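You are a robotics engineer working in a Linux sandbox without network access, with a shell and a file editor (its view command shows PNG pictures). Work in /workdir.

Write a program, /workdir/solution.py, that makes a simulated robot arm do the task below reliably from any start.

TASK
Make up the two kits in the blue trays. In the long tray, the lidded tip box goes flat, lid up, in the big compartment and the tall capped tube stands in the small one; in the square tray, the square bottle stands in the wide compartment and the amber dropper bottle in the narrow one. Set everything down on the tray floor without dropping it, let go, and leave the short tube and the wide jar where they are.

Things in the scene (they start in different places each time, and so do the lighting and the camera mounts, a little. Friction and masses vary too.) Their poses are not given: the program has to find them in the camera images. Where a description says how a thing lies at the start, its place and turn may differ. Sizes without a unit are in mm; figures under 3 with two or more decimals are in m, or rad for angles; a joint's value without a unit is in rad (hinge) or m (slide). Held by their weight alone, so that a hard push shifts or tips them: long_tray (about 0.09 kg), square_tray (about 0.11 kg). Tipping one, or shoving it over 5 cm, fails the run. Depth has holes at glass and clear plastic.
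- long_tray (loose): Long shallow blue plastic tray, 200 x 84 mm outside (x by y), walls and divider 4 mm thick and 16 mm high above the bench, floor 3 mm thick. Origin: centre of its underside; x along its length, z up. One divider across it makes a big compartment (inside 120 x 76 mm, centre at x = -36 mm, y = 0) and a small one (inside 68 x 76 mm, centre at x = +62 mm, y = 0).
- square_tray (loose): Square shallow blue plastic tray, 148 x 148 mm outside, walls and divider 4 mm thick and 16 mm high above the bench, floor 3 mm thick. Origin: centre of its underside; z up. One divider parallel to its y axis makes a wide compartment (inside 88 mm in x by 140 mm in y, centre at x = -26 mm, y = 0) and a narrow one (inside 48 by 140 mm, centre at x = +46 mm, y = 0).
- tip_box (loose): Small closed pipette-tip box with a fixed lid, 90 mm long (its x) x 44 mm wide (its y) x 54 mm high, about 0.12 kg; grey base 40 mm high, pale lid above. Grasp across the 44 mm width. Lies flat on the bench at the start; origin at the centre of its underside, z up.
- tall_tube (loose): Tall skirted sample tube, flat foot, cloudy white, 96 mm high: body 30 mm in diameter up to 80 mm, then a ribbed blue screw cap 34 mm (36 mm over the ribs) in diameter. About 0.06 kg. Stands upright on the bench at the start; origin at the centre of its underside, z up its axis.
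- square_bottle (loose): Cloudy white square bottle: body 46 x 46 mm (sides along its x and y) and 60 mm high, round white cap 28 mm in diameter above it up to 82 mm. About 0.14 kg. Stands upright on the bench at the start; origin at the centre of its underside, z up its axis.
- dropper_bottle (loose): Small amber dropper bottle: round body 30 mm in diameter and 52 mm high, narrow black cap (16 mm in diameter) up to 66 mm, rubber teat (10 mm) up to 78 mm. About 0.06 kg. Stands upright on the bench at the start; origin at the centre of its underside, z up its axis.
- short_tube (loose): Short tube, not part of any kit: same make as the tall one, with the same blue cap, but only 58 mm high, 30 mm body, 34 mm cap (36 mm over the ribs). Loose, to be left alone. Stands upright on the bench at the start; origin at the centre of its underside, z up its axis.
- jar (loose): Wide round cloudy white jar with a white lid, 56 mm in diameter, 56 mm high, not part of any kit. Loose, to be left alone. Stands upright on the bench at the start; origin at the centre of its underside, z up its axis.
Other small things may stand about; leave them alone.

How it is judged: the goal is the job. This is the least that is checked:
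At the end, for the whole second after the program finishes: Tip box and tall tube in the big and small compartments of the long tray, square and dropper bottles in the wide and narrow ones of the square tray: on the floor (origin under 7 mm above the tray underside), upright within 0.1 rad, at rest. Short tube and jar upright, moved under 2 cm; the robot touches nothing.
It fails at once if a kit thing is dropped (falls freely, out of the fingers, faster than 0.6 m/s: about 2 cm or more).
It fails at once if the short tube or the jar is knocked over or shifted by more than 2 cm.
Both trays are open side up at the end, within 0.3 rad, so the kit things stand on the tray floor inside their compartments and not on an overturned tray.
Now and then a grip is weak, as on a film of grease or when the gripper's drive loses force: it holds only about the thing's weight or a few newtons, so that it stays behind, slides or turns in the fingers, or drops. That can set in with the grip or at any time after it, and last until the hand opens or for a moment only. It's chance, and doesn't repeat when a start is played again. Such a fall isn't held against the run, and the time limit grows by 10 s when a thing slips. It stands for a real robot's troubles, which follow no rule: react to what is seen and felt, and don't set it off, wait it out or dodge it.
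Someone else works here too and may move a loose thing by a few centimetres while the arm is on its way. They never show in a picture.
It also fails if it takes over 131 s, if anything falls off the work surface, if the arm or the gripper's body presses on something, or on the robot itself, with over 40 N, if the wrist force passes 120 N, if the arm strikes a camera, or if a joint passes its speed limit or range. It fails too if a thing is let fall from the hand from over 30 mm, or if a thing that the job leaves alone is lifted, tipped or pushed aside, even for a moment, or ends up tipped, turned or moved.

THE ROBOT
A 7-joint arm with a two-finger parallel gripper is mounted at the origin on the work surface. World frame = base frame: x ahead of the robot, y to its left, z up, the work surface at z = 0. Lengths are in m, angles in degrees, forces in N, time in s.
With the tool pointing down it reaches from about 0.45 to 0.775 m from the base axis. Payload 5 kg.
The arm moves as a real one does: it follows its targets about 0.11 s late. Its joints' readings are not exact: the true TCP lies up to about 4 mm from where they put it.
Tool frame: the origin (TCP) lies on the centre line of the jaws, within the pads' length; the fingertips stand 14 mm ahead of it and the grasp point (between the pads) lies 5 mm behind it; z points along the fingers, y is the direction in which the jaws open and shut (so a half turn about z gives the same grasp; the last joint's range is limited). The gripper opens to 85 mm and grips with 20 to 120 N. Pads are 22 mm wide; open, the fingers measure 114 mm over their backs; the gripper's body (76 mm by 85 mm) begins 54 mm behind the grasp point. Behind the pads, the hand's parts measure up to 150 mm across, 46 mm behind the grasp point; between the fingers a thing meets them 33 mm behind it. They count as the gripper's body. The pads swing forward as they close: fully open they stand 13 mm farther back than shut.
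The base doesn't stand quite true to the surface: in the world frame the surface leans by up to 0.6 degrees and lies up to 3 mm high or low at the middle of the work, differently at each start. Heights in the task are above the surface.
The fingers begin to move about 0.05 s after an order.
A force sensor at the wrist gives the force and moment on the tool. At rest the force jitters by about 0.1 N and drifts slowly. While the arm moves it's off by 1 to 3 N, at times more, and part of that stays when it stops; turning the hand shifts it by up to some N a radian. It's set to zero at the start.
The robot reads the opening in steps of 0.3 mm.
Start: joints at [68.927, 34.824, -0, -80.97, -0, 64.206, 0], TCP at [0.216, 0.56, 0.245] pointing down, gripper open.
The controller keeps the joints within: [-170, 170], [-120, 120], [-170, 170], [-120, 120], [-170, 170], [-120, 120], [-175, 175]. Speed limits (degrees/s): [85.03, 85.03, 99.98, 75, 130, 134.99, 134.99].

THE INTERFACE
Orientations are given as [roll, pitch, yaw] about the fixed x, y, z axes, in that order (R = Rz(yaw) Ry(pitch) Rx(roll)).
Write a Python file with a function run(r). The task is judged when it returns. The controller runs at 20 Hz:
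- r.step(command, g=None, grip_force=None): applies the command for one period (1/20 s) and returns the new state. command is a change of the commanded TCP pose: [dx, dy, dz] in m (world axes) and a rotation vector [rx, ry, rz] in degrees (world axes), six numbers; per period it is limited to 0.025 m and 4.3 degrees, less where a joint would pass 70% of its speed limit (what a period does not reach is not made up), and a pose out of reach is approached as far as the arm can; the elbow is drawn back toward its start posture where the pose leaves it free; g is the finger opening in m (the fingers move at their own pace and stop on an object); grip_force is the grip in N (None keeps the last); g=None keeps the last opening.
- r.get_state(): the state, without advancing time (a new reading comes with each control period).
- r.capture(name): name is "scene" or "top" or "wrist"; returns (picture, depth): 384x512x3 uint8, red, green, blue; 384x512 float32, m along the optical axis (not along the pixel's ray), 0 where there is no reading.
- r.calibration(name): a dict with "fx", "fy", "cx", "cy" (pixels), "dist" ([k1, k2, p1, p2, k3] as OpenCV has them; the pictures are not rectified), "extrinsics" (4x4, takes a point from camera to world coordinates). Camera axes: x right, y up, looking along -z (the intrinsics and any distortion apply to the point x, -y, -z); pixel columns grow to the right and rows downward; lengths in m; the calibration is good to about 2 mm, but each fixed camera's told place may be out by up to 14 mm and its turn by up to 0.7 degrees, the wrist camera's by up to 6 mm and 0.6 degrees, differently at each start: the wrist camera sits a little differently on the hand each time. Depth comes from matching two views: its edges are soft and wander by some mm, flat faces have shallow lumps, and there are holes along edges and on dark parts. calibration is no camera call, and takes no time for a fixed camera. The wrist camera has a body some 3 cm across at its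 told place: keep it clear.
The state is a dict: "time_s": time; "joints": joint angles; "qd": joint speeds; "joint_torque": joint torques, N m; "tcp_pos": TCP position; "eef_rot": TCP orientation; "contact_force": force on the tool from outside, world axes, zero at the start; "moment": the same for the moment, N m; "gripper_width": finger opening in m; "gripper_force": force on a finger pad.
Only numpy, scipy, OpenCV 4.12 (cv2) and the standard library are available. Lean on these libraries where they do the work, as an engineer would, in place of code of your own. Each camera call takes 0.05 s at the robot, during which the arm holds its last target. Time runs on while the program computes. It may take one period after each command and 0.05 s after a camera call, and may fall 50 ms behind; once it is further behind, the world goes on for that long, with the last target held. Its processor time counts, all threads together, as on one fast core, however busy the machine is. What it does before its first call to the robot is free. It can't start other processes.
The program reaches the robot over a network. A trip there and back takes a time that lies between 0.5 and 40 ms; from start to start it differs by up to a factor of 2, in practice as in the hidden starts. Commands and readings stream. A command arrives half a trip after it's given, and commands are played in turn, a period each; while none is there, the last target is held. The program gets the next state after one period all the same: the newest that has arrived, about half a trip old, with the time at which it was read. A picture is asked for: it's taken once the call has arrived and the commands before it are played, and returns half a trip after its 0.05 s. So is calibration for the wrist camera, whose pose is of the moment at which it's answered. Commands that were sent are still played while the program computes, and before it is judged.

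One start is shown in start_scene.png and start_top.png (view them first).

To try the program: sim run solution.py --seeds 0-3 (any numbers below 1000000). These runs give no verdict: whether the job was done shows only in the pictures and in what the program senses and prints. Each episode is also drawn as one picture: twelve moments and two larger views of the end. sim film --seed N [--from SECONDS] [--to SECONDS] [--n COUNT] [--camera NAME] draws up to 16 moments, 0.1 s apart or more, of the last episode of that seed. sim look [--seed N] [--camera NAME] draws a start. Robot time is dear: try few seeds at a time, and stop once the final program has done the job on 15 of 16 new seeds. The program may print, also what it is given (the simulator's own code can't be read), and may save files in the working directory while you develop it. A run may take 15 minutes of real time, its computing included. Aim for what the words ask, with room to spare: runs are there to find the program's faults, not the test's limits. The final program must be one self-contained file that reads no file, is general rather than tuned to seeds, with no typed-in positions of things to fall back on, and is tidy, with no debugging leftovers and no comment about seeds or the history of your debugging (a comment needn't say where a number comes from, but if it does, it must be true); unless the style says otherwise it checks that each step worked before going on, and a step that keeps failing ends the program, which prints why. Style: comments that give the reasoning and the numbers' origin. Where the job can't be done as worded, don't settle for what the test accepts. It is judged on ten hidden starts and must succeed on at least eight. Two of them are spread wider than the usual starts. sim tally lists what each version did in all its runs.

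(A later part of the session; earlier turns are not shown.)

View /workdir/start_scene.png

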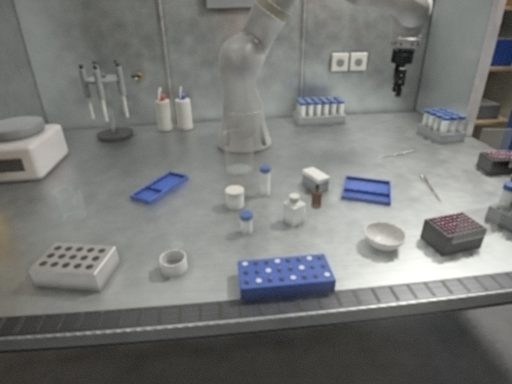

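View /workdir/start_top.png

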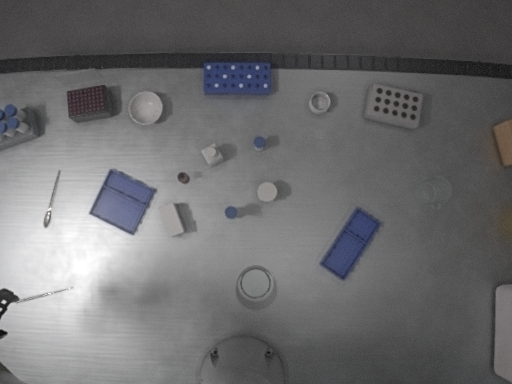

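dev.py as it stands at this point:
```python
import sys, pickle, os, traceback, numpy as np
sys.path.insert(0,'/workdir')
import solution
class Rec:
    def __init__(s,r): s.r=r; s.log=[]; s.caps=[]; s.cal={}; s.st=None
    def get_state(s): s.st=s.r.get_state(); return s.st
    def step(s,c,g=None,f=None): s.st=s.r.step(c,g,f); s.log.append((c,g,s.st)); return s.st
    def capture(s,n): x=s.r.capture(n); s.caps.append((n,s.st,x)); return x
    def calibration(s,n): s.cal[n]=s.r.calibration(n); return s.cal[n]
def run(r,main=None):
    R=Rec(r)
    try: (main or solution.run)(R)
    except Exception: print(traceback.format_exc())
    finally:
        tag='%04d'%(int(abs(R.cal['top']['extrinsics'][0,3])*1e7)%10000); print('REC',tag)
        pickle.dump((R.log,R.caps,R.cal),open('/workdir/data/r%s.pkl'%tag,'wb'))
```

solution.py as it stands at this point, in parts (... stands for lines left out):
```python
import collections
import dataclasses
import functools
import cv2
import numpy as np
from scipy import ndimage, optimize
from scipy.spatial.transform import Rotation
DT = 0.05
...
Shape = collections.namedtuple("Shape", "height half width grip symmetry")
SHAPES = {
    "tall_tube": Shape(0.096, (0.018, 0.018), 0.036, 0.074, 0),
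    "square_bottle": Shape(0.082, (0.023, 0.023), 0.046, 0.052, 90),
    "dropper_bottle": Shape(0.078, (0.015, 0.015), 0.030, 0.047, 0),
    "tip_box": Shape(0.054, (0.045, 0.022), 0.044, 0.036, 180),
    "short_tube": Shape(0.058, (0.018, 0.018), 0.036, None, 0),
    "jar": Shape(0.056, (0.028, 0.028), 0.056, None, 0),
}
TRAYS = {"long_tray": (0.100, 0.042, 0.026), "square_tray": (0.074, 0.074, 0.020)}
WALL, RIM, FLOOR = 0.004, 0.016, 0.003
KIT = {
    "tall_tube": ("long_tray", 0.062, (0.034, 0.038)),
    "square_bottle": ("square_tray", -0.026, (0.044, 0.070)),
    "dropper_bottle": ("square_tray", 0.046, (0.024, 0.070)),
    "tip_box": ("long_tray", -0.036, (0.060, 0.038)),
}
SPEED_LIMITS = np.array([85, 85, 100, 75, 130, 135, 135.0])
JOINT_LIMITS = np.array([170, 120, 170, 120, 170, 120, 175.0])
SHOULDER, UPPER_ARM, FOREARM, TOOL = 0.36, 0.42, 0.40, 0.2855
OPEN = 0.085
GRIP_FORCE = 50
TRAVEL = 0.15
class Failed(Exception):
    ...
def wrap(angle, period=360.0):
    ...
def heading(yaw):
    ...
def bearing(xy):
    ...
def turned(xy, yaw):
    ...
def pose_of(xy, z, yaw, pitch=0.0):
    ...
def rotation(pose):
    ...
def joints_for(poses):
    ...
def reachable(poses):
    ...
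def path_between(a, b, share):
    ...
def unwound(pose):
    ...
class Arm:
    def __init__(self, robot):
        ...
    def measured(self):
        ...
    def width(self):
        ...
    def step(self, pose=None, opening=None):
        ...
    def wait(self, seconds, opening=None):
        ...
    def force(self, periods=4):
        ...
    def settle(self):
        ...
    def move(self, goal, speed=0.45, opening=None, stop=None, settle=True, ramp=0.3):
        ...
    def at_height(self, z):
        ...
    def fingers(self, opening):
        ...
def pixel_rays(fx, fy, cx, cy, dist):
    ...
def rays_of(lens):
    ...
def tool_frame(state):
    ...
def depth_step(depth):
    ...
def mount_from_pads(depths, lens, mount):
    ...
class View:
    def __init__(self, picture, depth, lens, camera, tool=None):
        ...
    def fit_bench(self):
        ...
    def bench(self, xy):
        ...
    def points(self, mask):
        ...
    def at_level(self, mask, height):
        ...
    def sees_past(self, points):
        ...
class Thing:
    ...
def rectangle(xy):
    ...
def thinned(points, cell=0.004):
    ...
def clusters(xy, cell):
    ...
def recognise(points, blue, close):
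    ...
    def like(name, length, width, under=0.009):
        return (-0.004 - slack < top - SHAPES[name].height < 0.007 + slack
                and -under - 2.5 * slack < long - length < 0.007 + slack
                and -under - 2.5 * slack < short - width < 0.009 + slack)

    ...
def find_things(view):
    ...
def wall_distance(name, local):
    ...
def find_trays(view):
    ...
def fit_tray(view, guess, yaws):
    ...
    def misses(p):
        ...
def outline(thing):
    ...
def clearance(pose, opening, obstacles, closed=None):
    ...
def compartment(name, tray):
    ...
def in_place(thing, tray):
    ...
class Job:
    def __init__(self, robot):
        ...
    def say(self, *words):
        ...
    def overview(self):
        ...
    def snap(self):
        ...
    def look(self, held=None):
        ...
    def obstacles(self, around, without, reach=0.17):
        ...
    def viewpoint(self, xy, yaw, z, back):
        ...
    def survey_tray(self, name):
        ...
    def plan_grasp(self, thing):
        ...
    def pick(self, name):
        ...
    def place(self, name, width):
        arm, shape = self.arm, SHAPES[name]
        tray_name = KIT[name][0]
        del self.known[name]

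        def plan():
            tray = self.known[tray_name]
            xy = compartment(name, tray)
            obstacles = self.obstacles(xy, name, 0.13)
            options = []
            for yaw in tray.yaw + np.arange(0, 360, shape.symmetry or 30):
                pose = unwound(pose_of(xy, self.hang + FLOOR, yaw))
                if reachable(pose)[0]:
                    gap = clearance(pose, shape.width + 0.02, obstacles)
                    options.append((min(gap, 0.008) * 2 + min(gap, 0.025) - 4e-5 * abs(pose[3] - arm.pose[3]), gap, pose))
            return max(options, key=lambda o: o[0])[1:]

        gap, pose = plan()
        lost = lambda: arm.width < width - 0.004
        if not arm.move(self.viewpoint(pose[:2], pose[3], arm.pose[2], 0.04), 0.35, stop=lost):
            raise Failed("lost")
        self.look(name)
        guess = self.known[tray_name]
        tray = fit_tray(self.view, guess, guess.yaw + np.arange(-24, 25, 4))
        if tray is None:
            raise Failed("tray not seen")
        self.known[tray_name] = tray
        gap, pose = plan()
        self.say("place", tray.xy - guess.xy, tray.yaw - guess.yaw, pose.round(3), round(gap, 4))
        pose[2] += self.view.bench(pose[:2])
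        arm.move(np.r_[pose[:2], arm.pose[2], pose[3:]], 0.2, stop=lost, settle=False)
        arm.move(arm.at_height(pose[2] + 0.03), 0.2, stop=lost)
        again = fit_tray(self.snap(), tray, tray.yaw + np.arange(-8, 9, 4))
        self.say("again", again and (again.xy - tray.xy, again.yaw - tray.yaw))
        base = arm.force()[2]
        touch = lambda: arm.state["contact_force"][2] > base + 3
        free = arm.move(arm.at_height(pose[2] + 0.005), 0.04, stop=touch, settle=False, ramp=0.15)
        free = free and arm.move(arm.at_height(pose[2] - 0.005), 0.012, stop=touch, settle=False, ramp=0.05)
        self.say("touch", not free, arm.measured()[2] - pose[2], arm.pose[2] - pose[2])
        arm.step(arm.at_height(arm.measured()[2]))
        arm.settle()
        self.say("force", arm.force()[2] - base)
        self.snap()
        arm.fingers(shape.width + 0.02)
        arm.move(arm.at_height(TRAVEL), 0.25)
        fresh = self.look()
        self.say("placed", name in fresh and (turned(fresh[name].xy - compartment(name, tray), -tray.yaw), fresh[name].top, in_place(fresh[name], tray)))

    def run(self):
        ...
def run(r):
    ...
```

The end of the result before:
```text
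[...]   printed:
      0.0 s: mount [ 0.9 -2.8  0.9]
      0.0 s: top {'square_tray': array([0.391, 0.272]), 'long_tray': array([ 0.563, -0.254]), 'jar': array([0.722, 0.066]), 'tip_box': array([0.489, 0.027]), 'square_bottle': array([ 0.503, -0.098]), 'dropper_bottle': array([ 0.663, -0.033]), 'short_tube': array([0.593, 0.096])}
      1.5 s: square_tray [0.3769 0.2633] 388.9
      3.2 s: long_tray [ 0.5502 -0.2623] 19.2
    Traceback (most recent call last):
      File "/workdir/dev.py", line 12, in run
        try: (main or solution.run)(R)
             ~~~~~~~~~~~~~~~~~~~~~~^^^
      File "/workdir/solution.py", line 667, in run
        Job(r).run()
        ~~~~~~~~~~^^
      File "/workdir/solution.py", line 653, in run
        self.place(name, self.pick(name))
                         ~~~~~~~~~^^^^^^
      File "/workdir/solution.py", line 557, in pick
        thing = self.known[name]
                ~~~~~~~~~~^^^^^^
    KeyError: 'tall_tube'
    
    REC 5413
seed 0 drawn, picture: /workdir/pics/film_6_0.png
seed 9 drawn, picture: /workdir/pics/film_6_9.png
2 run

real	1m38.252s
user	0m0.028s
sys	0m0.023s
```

```bash
cd /workdir; cat > rec.py <<'E'
from solution import *
import pickle
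np.set_printoptions(precision=4,suppress=True,linewidth=200)
class R:
    def __init__(s,tag):
        s.log,s.caps,s.cal=pickle.load(open('/workdir/data/r%s.pkl'%tag,'rb'))
        told=np.linalg.inv(tool_frame(s.caps[0][1]))@s.cal['wrist']['extrinsics']
        s.mount=mount_from_pads([c[2][1] for c in s.caps[:3]],s.cal['wrist'],told)
    def view(s,i):
        n,st,(c,z)=s.caps[i]
        if n!='wrist': return View(c,z,s.cal[n],s.cal[n]['extrinsics'])
        T=tool_frame(st);return View(c,z,s.cal[n],T@s.mount,T)
    def at(s,t): return int(np.argmin([abs(c[1]['time_s']-t) for c in s.caps]))
    def sheet(s,idx,cols=2,out='/workdir/d.png'):
        ims=[]
        for i in idx:
            v=s.view(i);h=cv2.applyColorMap(np.clip(v.height/.13*255,0,255).astype(np.uint8),cv2.COLORMAP_TURBO)
            if v.close and s.caps[i][1]['gripper_force']>1: h=cv2.applyColorMap(np.clip((.07-v.local[...,2])/.14*255,0,255).astype(np.uint8),cv2.COLORMAP_TURBO)
            h[~v.valid]=0
            im=np.hstack([v.picture[...,::-1],h]).copy();cv2.putText(im,'%d t=%.1f'%(i,s.caps[i][1]['time_s']),(5,20),0,.7,(0,255,255),2);ims.append(im)
        while len(ims)%cols: ims.append(ims[0]*0)
        cv2.imwrite(out,np.vstack([np.hstack(ims[i:i+cols]) for i in range(0,len(ims),cols)]))
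E
python3 - <<'E'
from rec import *
r=R('5413');v=r.view(3)
for t in find_things(v): print(t.name,t.xy,t.top,rectangle(t.points[t.points[:,2]>t.top-.012][:,:2]),len(t.points))
r=R('4990')
for c,g,s in r.log:
    if 25<s['time_s']<26.1 or 18.8<s['time_s']<20.2: print(round(s['time_s'],2),c[2].round(4),s['tcp_pos'][2].round(4),s['contact_force'],round(s['gripper_force'],1),s['gripper_width'])
r.sheet([r.at(t) for t in (6.7,10.8,18.7,22.4,30.8,34.9,43.1,46.9,14.2,50.2)])
E
```

View /workdir/d.png

```text
other [ 0.1336 -0.7632] 0.05111526 (array([ 0.1295, -0.7599]), 0.25555987548828124, 0.0198908634185791, 179.77103424072266) 372
tip_box [0.4894 0.0269] 0.0522453 (array([0.4887, 0.0276]), 0.08391526031494141, 0.044305179595947264, 47.04956817626953) 404
square_bottle [ 0.5028 -0.0977] 0.08289412 (array([ 0.5028, -0.0977]), 0.031105155944824218, 0.024503755569458007, 114.59944152832031) 149
short_tube [0.593  0.0957] 0.057364937 (array([0.5928, 0.0954]), 0.02479913520812988, 0.023524635314941405, 54.0306510925293) 72
other [0.6013 0.0197] 0.09356433 (array([0.6012, 0.0211]), 0.01978029441833496, 0.011643312454223632, 76.97373962402344) 35
dropper_bottle [ 0.6633 -0.0331] 0.06599568 (array([ 0.6644, -0.0347]), 0.012746858596801757, 0.011462851524353028, 0.03729768469929695) 20
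jar [0.7224 0.0661] 0.05463068 (array([0.7218, 0.066 ]), 0.04922220230102539, 0.04315083694458008, 37.38500213623047) 208
other [0.761  0.2863] 0.023603048 (array([0.761 , 0.2863]), 0.009209271430969238, 0.0025785279273986814, 116.89380264282227) 4
other [0.7712 0.3162] 0.024018385 (array([0.7712, 0.3162]), 0.03891828155517578, 0.012022219657897949, 50.967098236083984) 37
other [0.7937 0.2534] 0.023320293 (array([0.7937, 0.2534]), 0.027215051651000976, 0.006811373233795166, 161.79593658447266) 16
other [ 0.8477 -0.0285] 0.025849659 (array([ 0.8485, -0.0286]), 0.032546676635742185, 0.0015506855249404908, 88.95587158203125) 11
other [0.8468 0.0469] 0.02870862 (array([0.8468, 0.0467]), 0.01759956741333008, 0.002549777269363403, 89.5147476196289) 10
18.82 0.0 0.0559 [ 1.7702 -1.2756  0.0416] 0.0 0.076055
18.87 0.0 0.0559 [ 1.855  -1.3724  0.0214] 0.0 0.076055
18.92 0.0 0.0559 [ 1.7727 -1.3505 -0.0815] 0.0 0.076055
18.97 0.0 0.0559 [ 1.6991 -1.2954 -0.0123] 0.0 0.076055
19.02 0.0 0.0559 [ 1.8281 -1.4768 -0.0032] 0.0 0.076055
19.07 0.0 0.056 [ 1.8161 -1.4051 -0.1872] 0.0 0.071463
19.12 0.0 0.0559 [ 1.876  -1.373  -0.0239] 0.0 0.064288
19.17 0.0 0.056 [ 1.9222 -1.3415  0.0158] 0.0 0.057113
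19.22 0.0 0.0559 [ 1.862  -1.3301 -0.0527] 0.0 0.049650999999999994
19.27 0.0 0.0562 [ 2.5221 -1.8776 14.2637] 52.5 0.045058999999999995
19.32 0.0 0.0562 [ 1.4589 -1.7508  9.0545] 51.6 0.045058999999999995
19.37 0.0 0.0562 [ 1.3837 -1.7656  8.6777] 51.6 0.045058999999999995
19.42 0.0 0.0561 [ 1.4764 -1.8052  8.7759] 51.6 0.045058999999999995
19.47 0.0 0.0562 [ 1.3757 -1.7701  8.6781] 51.6 0.045058999999999995
19.52 0.0 0.0562 [ 1.4745 -1.7325  8.7024] 51.6 0.045058999999999995
19.62 0.0005 0.0562 [ 1.6611 -1.713   8.0198] 51.6 0.045058999999999995
19.68 0.001 0.0563 [ 2.0878 -1.5206 -1.3386] 51.0 0.045058999999999995
19.73 0.0015 0.0566 [ 1.5652 -1.3899 -1.8611] 51.1 0.045058999999999995
19.77 0.002 0.0575 [ 1.8605 -1.4236 -1.8401] 51.1 0.045058999999999995
19.82 0.002 0.0589 [ 1.5996 -1.5944 -1.9337] 51.1 0.045058999999999995
19.88 0.002 0.0607 [ 1.4093 -1.8726 -1.9424] 51.1 0.045058999999999995
19.93 0.0015 0.0627 [ 1.6868 -1.6123 -1.088 ] 51.1 0.045058999999999995
19.98 0.001 0.0645 [ 1.8533 -1.7651 -1.1104] 51.1 0.045058999999999995
20.02 0.0005 0.066 [ 1.7741 -1.5005 -0.9914] 51.1 0.045058999999999995
20.07 0.0 0.067 [ 2.0258 -1.3246 -1.1378] 51.1 0.045058999999999995
20.12 0.0 0.0676 [ 1.9061 -1.5055 -1.0796] 51.1 0.045058999999999995
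20.18 0.0 0.0678 [ 2.0003 -1.4214 -1.1275] 51.1 0.045058999999999995
25.02 -0.0006 0.0628 [ 1.7362 -1.4871 -1.4976] 51.1 0.045058999999999995
25.07 -0.0006 0.0621 [ 2.0338 -1.281  -1.4644] 51.1 0.045058999999999995
25.12 -0.0006 0.0615 [ 1.7346 -1.4644 -1.4808] 51.1 0.045058999999999995
25.17 -0.0006 0.0609 [ 1.8522 -1.4129 -1.4272] 51.1 0.045058999999999995
25.22 -0.0006 0.0603 [ 1.9917 -1.5512 -1.1068] 51.1 0.045058999999999995
25.27 -0.0006 0.0598 [ 1.8401 -1.6708 -1.3757] 51.1 0.045058999999999995
25.32 -0.0006 0.0592 [ 1.7198 -1.4347 -1.2575] 51.1 0.045058999999999995
25.37 -0.0006 0.0586 [ 1.701  -1.3259 -1.1625] 51.1 0.045058999999999995
25.42 -0.0006 0.0581 [-4.3331  1.9954 40.2899] 56.0 0.045058999999999995
25.47 0.0014 0.058 [-9.9856  4.6874 68.7802] 59.4 0.045058999999999995
25.52 0.0 0.0581 [-5.8362  2.7431 35.9348] 55.7 0.045058999999999995
25.57 0.0 0.0582 [-1.676   0.7161 14.6533] 53.1 0.045058999999999995
25.62 0.0 0.0582 [-0.6645 -0.0322 10.8403] 52.6 0.045058999999999995
25.67 0.0 0.0583 [-0.678  -0.6492 10.3607] 52.5 0.045058999999999995
25.72 0.0 0.0582 [-0.8586 -0.7718 10.1782] 52.5 0.045058999999999995
25.83 0.0 0.0583 [-0.6684 -0.9486 10.317 ] 52.5 0.045058999999999995
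25.88 0.0 0.0582 [ 1.9816 -1.3497  0.1746] 0.0 0.049650999999999994
25.93 0.0 0.0581 [ 1.9166 -1.4233  0.1977] 0.0 0.056825999999999995
25.98 0.0 0.0581 [ 1.8305 -1.2664  0.2081] 0.0 0.064288
26.03 0.0 0.0581 [ 1.8854 -1.3614  0.1566] 0.0 0.06601
26.08 0.0 0.0581 [ 1.7967 -1.2969  0.0625] 0.0 0.06601
```

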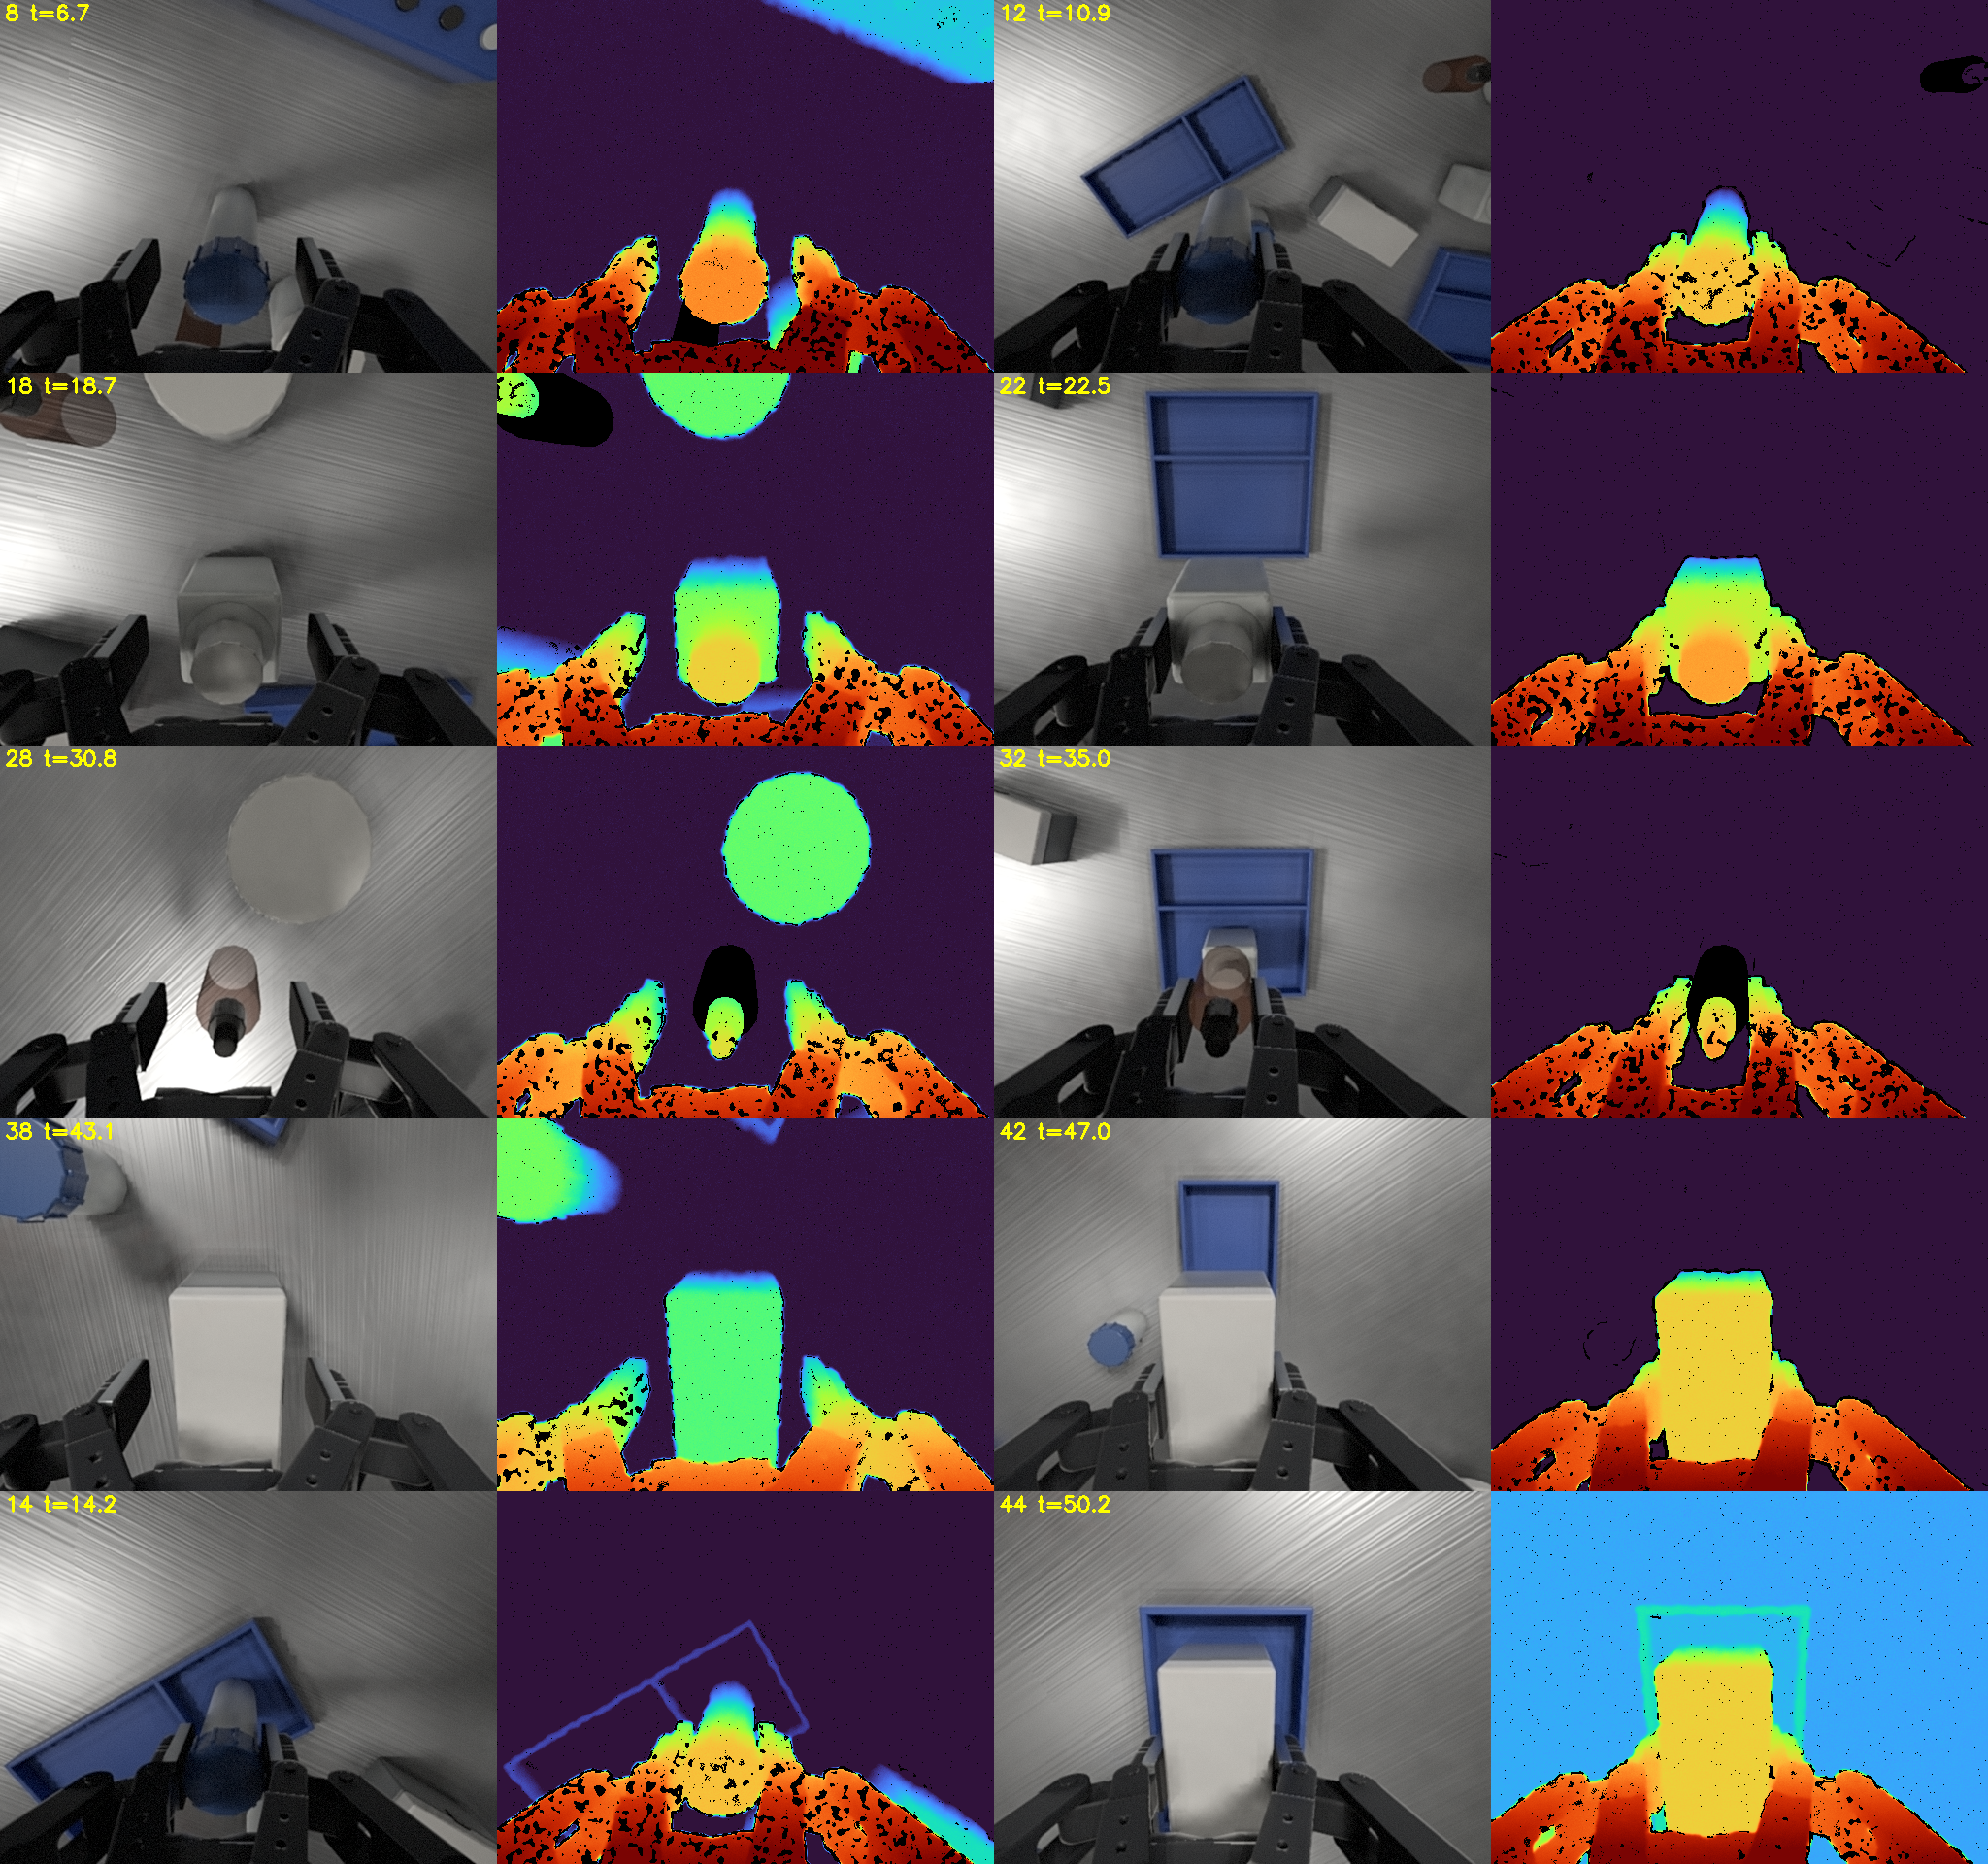

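```bash
cd /workdir; python3 - <<'E'
s=open('solution.py').read()
s=s.replace("-under - 2.5 * slack","-under - 4 * slack")
s=s.replace("pose[2] + 0.005), 0.04","pose[2] + 0.003), 0.04").replace("pose[2] - 0.005), 0.012","pose[2] - 0.004), 0.005")
open('solution.py','w').write(s)
E
time sim run dev.py --seeds 9-16 > o1.txt; grep -v "past 0.0\|again\|force \|mount\|top {" o1.txt | cut -c1-170
```

```text
seed 9: ran (52.74 s)
  peaks (forces smoothed over 0.04 s; joint_speed as a share of its limit): {'wrist_N': 21.72, 'joint_speed': 0.59}; upsets: ['tip_box was moved 22 mm at 4.1 s']
  printed:
      1.5 s: square_tray [0.3769 0.2633] 388.9
      3.2 s: long_tray [ 0.5502 -0.2623] 19.2
      4.5 s: pick tall_tube [0.5901 0.0158] 0.0963 [ 5.9000e-01  1.6000e-02  7.4000e-02 -5.4234e+01  0.0000e+00] 0.0333 0.066
      7.3 s: width 0.032718 49.119113087654114 [-0.53472433 -0.28498597  4.04763241]
      8.1 s: weight [-0.1146094  -0.05055396 -0.61754779] 0.032718
     10.3 s: place [-0.00036345 -0.00046802] 0.06134711335461773 [  0.608  -0.242   0.077 -40.785   0.   ] 0.047
     13.3 s: touch True 0.0008064500657536527 0.00034482758620690834
     14.7 s: placed (array([-0.00057269, -0.00095913]), np.float32(0.09927583), np.True_)
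     15.9 s: pick square_bottle [ 0.4914 -0.1084] 0.0831 [ 4.91e-01 -1.08e-01  5.30e-02 -7.50e+01  0.00e+00] 0.0667 0.076
     18.9 s: width 0.045058999999999995 50.567927956581116 [-1.17220594  0.50888756 11.707654  ]
     19.7 s: weight [-0.07974227 -0.07338428 -1.28153244] 0.045058999999999995
     22.4 s: place [-0.00074914 -0.00133991] -0.29140462037389625 [ 3.5300e-01  2.5000e-01  5.5000e-02 -6.1422e+01  0.0000e+00] 0.025
     25.3 s: touch True 0.0015557968631653082 0.0010689655172413867
     26.8 s: placed (array([-0.00011814, -0.00122847]), np.float32(0.0858442), np.True_)
     28.2 s: pick dropper_bottle [ 0.654  -0.0437] 0.0786 [ 6.5400e-01 -4.4000e-02  4.8000e-02 -6.1422e+01  0.0000e+00] 0.0375 0.06
     31.2 s: width 0.028125999999999998 49.05973434448242 [-0.26840776  0.20492438  5.83221107]
     32.0 s: weight [-0.11879814 -0.0913754  -0.60291741] 0.028125999999999998
     34.7 s: place [0.00041074 0.00053738] 0.33952924438096943 [ 0.417  0.285  0.05  28.917  0.   ] 0.0221
     37.7 s: touch True 0.0013556380847078858 0.0008275862068965606
     39.1 s: placed (array([ 0.00146872, -0.00045082]), np.float32(0.0813272), np.True_)
     40.4 s: pick tip_box [0.4516 0.0062] 0.0542 [4.5200e-01 6.0000e-03 3.6000e-02 4.0919e+01 0.0000e+00] 1.0 0.074
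     43.5 s: width 0.043337 50.23256912827492 [-1.5812649   0.10403562 10.58106325]
     44.3 s: weight [-0.03657662 -0.06793571 -1.64800806] 0.043337
     46.7 s: place [-0.00056303  0.00174222] -0.09113524634814496 [ 0.515 -0.273  0.039 19.124  0.   ] 0.009
     49.9 s: touch True 0.00038889275908328413 -0.00013793103448275779
     51.4 s: placed (array([ 0.00173922, -0.00059474]), np.float32(0.05720911), np.True_)
    REC 5413
seed 10: ran (53.06 s)
  peaks (forces smoothed over 0.04 s; joint_speed as a share of its limit): {'wrist_N': 53.09, 'joint_speed': 0.57}
  printed:
      1.6 s: long_tray [0.5027 0.2805] 336.1
      3.5 s: square_tray [ 0.5357 -0.3345] 383.7
      4.8 s: pick tall_tube [ 0.5518 -0.0233] 0.0954 [ 5.5200e-01 -2.3000e-02  7.3000e-02 -7.6858e+01  0.0000e+00] 0.0316 0.066
      7.6 s: width 0.032718 49.0148788690567 [-0.86172161 -0.11892257  5.21543563]
      8.4 s: weight [ 0.04150083  0.05609333 -0.40903555] 0.032718
     10.8 s: place [ 0.00312362 -0.00141796] 0.07246109999118744 [ 5.6300e-01  2.5400e-01  7.7000e-02 -8.3837e+01  0.0000e+00] 0.047
     13.6 s: touch True 0.0023012341630419125 0.001793103448275879
     15.0 s: placed (array([ 0.00060126, -0.00038532]), np.float32(0.09829861), np.True_)
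     16.0 s: pick square_bottle [0.6887 0.1055] 0.0822 [ 6.89e-01  1.06e-01  5.20e-02 -1.08e+02  0.00e+00] 0.032 0.076
     18.9 s: width 0.045058999999999995 53.630404472351074 [ 0.33410604 -0.17715116  5.49111095]
     19.8 s: weight [-0.02263288 -0.07969388 -1.4167215 ] 0.045058999999999995
     22.6 s: place [-0.00014643 -0.0006298 ] 0.06846818668356036 [ 5.1200e-01 -3.4600e-01  5.5000e-02 -6.6208e+01  0.0000e+00] 0.025
     25.7 s: touch True 0.0006407992686410305 0.00010344827586207528
     27.2 s: placed (array([ 0.00062602, -0.00160102]), np.float32(0.08498811), np.True_)
     28.7 s: pick dropper_bottle [0.5977 0.0691] 0.0781 [ 5.9800e-01  6.9000e-02  4.7000e-02 -6.6208e+01  0.0000e+00] 1.0 0.06
     31.6 s: width 0.028125999999999998 48.82457613945007 [-0.32258864 -0.20601548  4.72563598]
     32.4 s: weight [ 0.20589402 -0.00323695 -0.44058514] 0.029560999999999997
     35.5 s: place [-0.00095485 -0.00048196] 0.01799108125925386 [ 0.577 -0.317  0.05  23.81   0.   ] 0.0224
     37.7 s: touch True 0.012881577955172613 0.0087857142857143
     39.3 s: placed (array([0.00153622, 0.00011312]), np.float32(0.08058089), np.True_)
     40.4 s: pick tip_box [ 0.6013 -0.1498] 0.0536 [ 6.0100e-01 -1.5000e-01  3.6000e-02  7.4573e+01  0.0000e+00] 0.005 0.074
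     43.4 s: width 0.043337 51.77355520427227 [ 0.4092687  -0.17975996  6.27510617]
     44.2 s: weight [ 0.00289255 -0.06805318 -1.23719186] 0.043337
     46.9 s: place [-0.00114543 -0.00179979] -0.3989916018176132 [4.72000e-01 2.92000e-01 3.90000e-02 1.55764e+02 0.00000e+00] 0.009
     50.2 s: touch True -2.9969961517252452e-05 -0.00062068965517241
     51.7 s: placed (array([-1.40321480e-05, -1.33610658e-03]), np.float32(0.056601655), np.True_)
    REC 6447
seed 11: stopped at 60.40 s: the program stopped with an error, or used up its computing time (60.4 s)
  peaks (forces smoothed over 0.04 s; joint_speed as a share of its limit): {'wrist_N': 14.82, 'joint_speed': 0.58}
  printed:
    Traceback (most recent call last):
      File "/workdir/dev.py", line 16, in run
        pickle.dump((R.log,R.caps,R.cal),open('/workdir/data/r%s.pkl'%tag,'wb'))
        ~~~~~~~~~~~^^^^^^^^^^^^^^^^^^^^^^^^^^^^^^^^^^^^^^^^^^^^^^^^^^^^^^^^^^^^^
    OSError: [Errno 27] File too large
      1.3 s: long_tray [0.3302 0.3847] 327.4
      3.6 s: square_tray [ 0.5222 -0.355 ] 334.5
      5.3 s: pick tall_tube [0.4048 0.123 ] 0.0962 [  0.405   0.123   0.074 -34.577   0.   ] 0.0777 0.066
      7.8 s: width 0.032718 48.82626414299011 [-0.42084561 -0.25455731  6.76970949]
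      8.6 s: weight [-0.07858596 -0.2363141  -0.71611987] 0.032718
     10.8 s: place [-2.55958891e-03 -4.81172288e-05] 0.22174928679748973 [  0.38    0.351   0.077 -32.363   0.   ] 0.047
     13.9 s: touch True 0.000523926215253892 -0.0001379310344827439
     15.3 s: placed (array([-2.45024186e-04, -4.59391866e-05]), np.float32(0.09922561), np.True_)
     16.7 s: pick square_bottle [0.6437 0.0363] 0.083 [ 6.44e-01  3.60e-02  5.30e-02 -7.30e+01  0.00e+00] 0.0252 0.076
     19.8 s: width 0.045058999999999995 53.14258575439453 [ 0.47844168 -0.07326346  6.47194159]
     20.6 s: weight [ 0.05604267 -0.12956632 -1.91083589] 0.045058999999999995
     23.1 s: place [9.04114257e-05 1.98754138e-03] 0.2512922781036764 [ 4.99000e-01 -3.42000e-01  5.50000e-02 -1.15283e+02  0.00000e+00] 0.025
     26.0 s: touch True 0.0013336390051818456 0.0008275862068965606
     27.4 s: placed (array([-0.00134003, -0.00176997]), np.float32(0.085860066), np.True_)
     28.8 s: pick dropper_bottle [ 0.5536 -0.0251] 0.0788 [ 5.54000e-01 -2.50000e-02  4.80000e-02 -1.15283e+02  0.00000e+00] 0.0299 0.06
     31.8 s: width 0.028125999999999998 48.720969557762146 [-0.46491426 -0.07148729  5.42058341]
     32.6 s: weight [-0.12484299 -0.01609938 -0.40168405] 0.029560999999999997
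     32.9 s: FAILED lost
     35.8 s: pick dropper_bottle [ 0.5529 -0.0255] 0.0787 [ 5.53000e-01 -2.60000e-02  4.80000e-02 -1.15283e+02  0.00000e+00] 0.0294 0.06
     38.8 s: width 0.028125999999999998 48.71672987937927 [-0.92124689 -0.06778445  8.8626923 ]
     39.6 s: weight [ 0.04321317  0.01657761 -0.57935246] 0.028125999999999998
     42.5 s: place [ 0.00043143 -0.00180952] -0.0015551564333691204 [  0.564  -0.374   0.05  -25.284   0.   ] 0.0227
     45.5 s: touch True 0.0014858384234626085 0.0008275862068965606
     47.0 s: placed (array([-0.00051125, -0.00076992]), np.float32(0.081256434), np.True_)
     48.6 s: pick tip_box [ 0.4309 -0.0312] 0.0541 [ 4.3100e-01 -3.1000e-02  3.6000e-02  5.3817e+01  0.0000e+00] 1.0 0.074
     51.5 s: width 0.043337 49.52359579503536 [-2.09334213  0.11264635 12.97298203]
     52.3 s: weight [ 0.02882436  0.13077638 -1.04903241] 0.043337
     55.6 s: place [0.00060401 0.000893  ] 0.16381577402455605 [  0.298   0.405   0.039 -32.199   0.   ] 0.009
     58.8 s: touch True 0.0004160183245944457 -0.00013793103448275085
     60.3 s: placed (array([ 0.00059556, -0.00088861]), np.float32(0.05715228), np.True_)
    REC 9753
seed 12: ran (55.67 s, 0.09 s of it while the program computed)
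  peaks (forces smoothed over 0.04 s; joint_speed as a share of its limit): {'wrist_N': 17.52, 'joint_speed': 0.57}
  printed:
      1.1 s: square_tray [0.3476 0.422 ] 333.5
      3.1 s: long_tray [ 0.5607 -0.2133] 337.8
      4.5 s: pick tall_tube [0.4487 0.1059] 0.096 [  0.449   0.106   0.074 -49.669   0.   ] 1.0 0.066
      7.3 s: width 0.032718 48.83779764175415 [-0.83582749 -0.44878103  6.73141542]
      8.1 s: weight [-0.06291787  0.01439118 -0.53598971] 0.032718
     10.6 s: place [ 0.00095076 -0.00064958] 0.3131001699793501 [  0.619  -0.237   0.077 -51.916   0.   ] 0.047
     13.8 s: touch True 3.242265197074545e-05 -0.00062068965517241
     15.2 s: placed (array([ 2.81938481e-05, -4.94871224e-04]), np.float32(0.09893976), np.True_)
     16.6 s: pick square_bottle [0.6353 0.1295] 0.0828 [  0.635   0.13    0.053 -49.      0.   ] 0.0316 0.076
     19.6 s: width 0.045058999999999995 53.2733291387558 [0.41082736 0.07927691 5.31989461]
     20.4 s: weight [ 0.1112245   0.06630535 -1.61361925] 0.045058999999999995
     23.3 s: place [0.00145325 0.00026028] -0.11100553412529734 [  0.326   0.434   0.055 -26.655   0.   ] 0.0347
     26.3 s: touch True 0.0009553005453709976 0.0003448275862069014
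     27.8 s: placed (array([0.00162337, 0.00012926]), np.float32(0.08557134), np.True_)
     29.7 s: pick dropper_bottle [ 0.6794 -0.125 ] 0.0786 [ 6.7900e-01 -1.2500e-01  4.8000e-02 -5.6655e+01  0.0000e+00] 0.0273 0.06
     32.7 s: width 0.028125999999999998 49.27293598651886 [-0.02750602  0.16962524  4.94017367]
     33.5 s: weight [-0.12411473  0.07213637 -0.86492035] 0.028125999999999998
     36.9 s: place [ 0.00029956 -0.00027939] 0.16262928199262205 [  0.391   0.401   0.05  -26.493   0.   ] 0.0219
     40.0 s: touch True 0.0009562735979004727 0.00034482758620690834
     41.5 s: placed (array([0.00293514, 0.00026218]), np.float32(0.080816), np.True_)
     43.4 s: pick tip_box [ 0.5129 -0.058 ] 0.054 [ 0.513 -0.058  0.036 32.224  0.   ] 0.0467 0.074
     46.5 s: width 0.043337 50.89371766895056 [-0.77268295  0.18134722  9.92456561]
     47.4 s: weight [-0.0802611   0.06664127 -1.15694302] 0.043337
     49.5 s: place [-0.0009894   0.00012134] -0.10493201843621591 [  0.527  -0.2     0.039 -22.02    0.   ] 0.009
     52.7 s: touch True 0.00023786265598114975 -0.0003793103448275839
     54.2 s: placed (array([0.00053525, 0.00039439]), np.float32(0.057026185), np.True_)
    REC 6358
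seed 13: ran (1.53 s)
  peaks (forces smoothed over 0.04 s; joint_speed as a share of its limit): {'wrist_N': 0.04, 'joint_speed': 0.0}
  printed:
    Traceback (most recent call last):
      File "/workdir/dev.py", line 12, in run
        try: (main or solution.run)(R)
             ~~~~~~~~~~~~~~~~~~~~~~^^^
      File "/workdir/solution.py", line 667, in run
        Job(r).run()
        ~~~~~~~~~~^^
      File "/workdir/solution.py", line 648, in run
        for name in sorted(TRAYS, key=lambda n: -bearing(self.known[n].xy)):
                    ~~~~~~^^^^^^^^^^^^^^^^^^^^^^^^^^^^^^^^^^^^^^^^^^^^^^^^^
      File "/workdir/solution.py", line 648, in <lambda>
        for name in sorted(TRAYS, key=lambda n: -bearing(self.known[n].xy)):
                                                         ~~~~~~~~~~^^^
    KeyError: 'square_tray'
    
    REC 2191
seed 14: ran (56.33 s, 0.05 s of it while the program computed)
  peaks (forces smoothed over 0.04 s; joint_speed as a share of its limit): {'wrist_N': 9.34, 'joint_speed': 0.56}
  printed:
      1.5 s: square_tray [0.4779 0.3144] 374.9
      3.5 s: long_tray [ 0.5442 -0.3727] 24.9
      5.3 s: pick tall_tube [0.5727 0.1737] 0.0958 [  0.573   0.174   0.074 -33.645   0.   ] 0.0654 0.066
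      8.1 s: width 0.032718 49.100770354270935 [-0.62620779 -0.25207467  4.67807082]
      8.9 s: weight [-0.09403132  0.03903345 -0.71477499] 0.032718
     11.9 s: place [ 0.0003174  -0.00056284] -0.06419330911844767 [  0.601  -0.347   0.077 -35.164   0.   ] 0.047
     15.0 s: touch True 0.00013903885725191634 -0.000379310344827577
     16.4 s: placed (array([ 0.0003878 , -0.00101439]), np.float32(0.09873487), np.True_)
     18.0 s: pick square_bottle [0.6917 0.1173] 0.0825 [  0.692   0.117   0.053 -49.      0.   ] 0.0341 0.076
     21.0 s: width 0.045058999999999995 52.24143326282501 [0.11323344 0.18784202 6.43227772]
     21.8 s: weight [ 0.14382431 -0.02030832 -1.62723954] 0.045058999999999995
     24.2 s: place [ 0.00113696 -0.00088782] -0.09511605646622456 [ 4.5400e-01  3.0700e-01  5.5000e-02 -7.5159e+01  0.0000e+00] 0.025
     27.3 s: touch True 0.001084816802085234 0.0005862068965517275
     28.8 s: placed (array([ 0.00016972, -0.00179142]), np.float32(0.0854447), np.True_)
     30.4 s: pick dropper_bottle [ 0.6495 -0.1569] 0.0782 [ 6.5000e-01 -1.5700e-01  4.7000e-02 -7.5159e+01  0.0000e+00] 0.0642 0.06
     33.4 s: width 0.028125999999999998 49.13486659526825 [-0.38441292 -0.04279144  5.52574157]
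     34.2 s: weight [ 0.01087541 -0.08892122 -0.3105944 ] 0.028125999999999998
     37.2 s: place [-0.00047623  0.00037983] 0.15360913776061125 [ 0.523  0.326  0.05  14.994  0.   ] 0.0221
     40.2 s: touch True 0.0008472639168486951 0.00034482758620690834
     41.7 s: placed (array([0.00212477, 0.00128226]), np.float32(0.081020676), np.True_)
     43.6 s: pick tip_box [ 0.6278 -0.018 ] 0.0539 [ 6.2800e-01 -1.8000e-02  3.6000e-02  9.1508e+01  0.0000e+00] 0.0053 0.06
     46.7 s: width 0.043337 52.10066691040993 [-0.32034135 -0.16017591  5.33991678]
     47.5 s: weight [-0.01037643 -0.15763503 -1.50088155] 0.043337
     50.2 s: place [-0.00176867  0.00052603] 0.06100145661583056 [ 0.51  -0.388  0.039 24.897  0.   ] 0.009
     53.4 s: touch True 7.631056839567385e-05 -0.0003793103448275839
     54.9 s: placed (array([0.00090027, 0.00134456]), np.float32(0.05693204), np.True_)
    REC 5290
seed 15: ran (4.7 s)
  peaks (forces smoothed over 0.04 s; joint_speed as a share of its limit): {'wrist_N': 3.08, 'joint_speed': 0.58}
  printed:
      1.4 s: long_tray [0.3629 0.3098] 328.6
      3.3 s: square_tray [ 0.432  -0.2675] 349.2
    Traceback (most recent call last):
      File "/workdir/dev.py", line 12, in run
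        try: (main or solution.run)(R)
             ~~~~~~~~~~~~~~~~~~~~~~^^^
      File "/workdir/solution.py", line 667, in run
        Job(r).run()
        ~~~~~~~~~~^^
      File "/workdir/solution.py", line 653, in run
        self.place(name, self.pick(name))
                         ~~~~~~~~~^^^^^^
      File "/workdir/solution.py", line 557, in pick
        thing = self.known[name]
                ~~~~~~~~~~^^^^^^
    KeyError: 'tall_tube'
    
    REC 7107
seed 16: ran (55.08 s, 0.09 s of it while the program computed)
  peaks (forces smoothed over 0.04 s; joint_speed as a share of its limit): {'wrist_N': 21.08, 'joint_speed': 0.59}; upsets: ['tip_box was moved 20 mm at 2.2 s']
  printed:
      1.7 s: square_tray [0.405  0.1986] 384.4
      3.7 s: long_tray [ 0.4547 -0.4212] 349.6
      4.8 s: pick tall_tube [ 0.5519 -0.175 ] 0.096 [  0.552  -0.175   0.074 -43.533   0.   ] 0.0413 0.066
      7.7 s: width 0.032718 49.12582576274872 [-0.20106887  0.0451426   3.74797598]
      8.5 s: weight [-0.03366469  0.09521418 -0.76611221] 0.032718
     10.6 s: place [ 0.00059311 -0.00022743] -0.0010352454839903658 [  0.516  -0.433   0.077 -40.419   0.   ] 0.047
     13.8 s: touch True 0.0003876054799768214 -0.0001379310344827439
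     15.2 s: placed (array([ 0.00136822, -0.00029389]), np.float32(0.09898963), np.True_)
     16.9 s: pick square_bottle [0.6278 0.1141] 0.0828 [0.628 0.114 0.053 3.    0.   ] 0.0515 0.076
     20.1 s: width 0.045058999999999995 51.52946054935455 [-0.07288634  0.3163241   7.62814472]
     20.9 s: weight [ 0.0541196  -0.11279591 -1.76022598] 0.045058999999999995
     23.2 s: place [ 0.00038877 -0.00031264] -0.08271797615634569 [ 0.382  0.188  0.055 24.272  0.   ] 0.0347
     25.9 s: touch True 0.0008924609095624508 0.0003448275862069014
     27.4 s: placed (array([ 0.00099531, -0.00045148]), np.float32(0.08569448), np.True_)
     28.6 s: pick dropper_bottle [ 0.5781 -0.0164] 0.0784 [ 5.7800e-01 -1.6000e-02  4.7000e-02  9.9272e+01  0.0000e+00] 0.0222 0.06
     32.4 s: width 0.028125999999999998 48.82365703582764 [ 0.07897803 -0.09104017  3.35182353]
     33.2 s: weight [-0.1360335  -0.17429999 -0.77388828] 0.029560999999999997
     36.0 s: place [2.05066859e-05 1.40691936e-04] -0.04552185529706776 [ 0.447  0.217  0.05  24.227  0.   ] 0.0218
     39.9 s: touch False -0.0034422214636936205 -0.0040000000000000036
     41.5 s: placed (array([0.00137302, 0.00040857]), np.float32(0.081168346), np.True_)
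     42.6 s: pick tip_box [ 0.4506 -0.0422] 0.0541 [ 0.451 -0.042  0.036  8.23   0.   ] 0.0502 0.074
     45.6 s: width 0.043337 49.250429570674896 [-1.53210727  0.18537723 12.48276125]
     46.4 s: weight [-0.11616507 -0.03151686 -1.52410669] 0.043337
     49.0 s: place [-0.00056157  0.0004016 ] -0.3307354602997066 [  0.419  -0.414   0.039 -10.75    0.   ] 0.009
     52.1 s: touch True 0.00037217561981615216 -0.00013793103448275085
     53.6 s: placed (array([ 0.00104376, -0.00026846]), np.float32(0.057076827), np.True_)
    REC 9257
seed 9 drawn, picture: /workdir/pics/film_14_9.png
seed 10 drawn, picture: /workdir/pics/film_14_10.png
seed 11 drawn, picture: /workdir/pics/film_14_11.png
seed 12 drawn, picture: /workdir/pics/film_14_12.png
seed 14 drawn, picture: /workdir/pics/film_14_14.png
seed 15 drawn, picture: /workdir/pics/film_14_15.png
seed 16 drawn, picture: /workdir/pics/film_14_16.png
8 run

real	3m32.356s
user	0m0.037s
sys	0m0.018s
```

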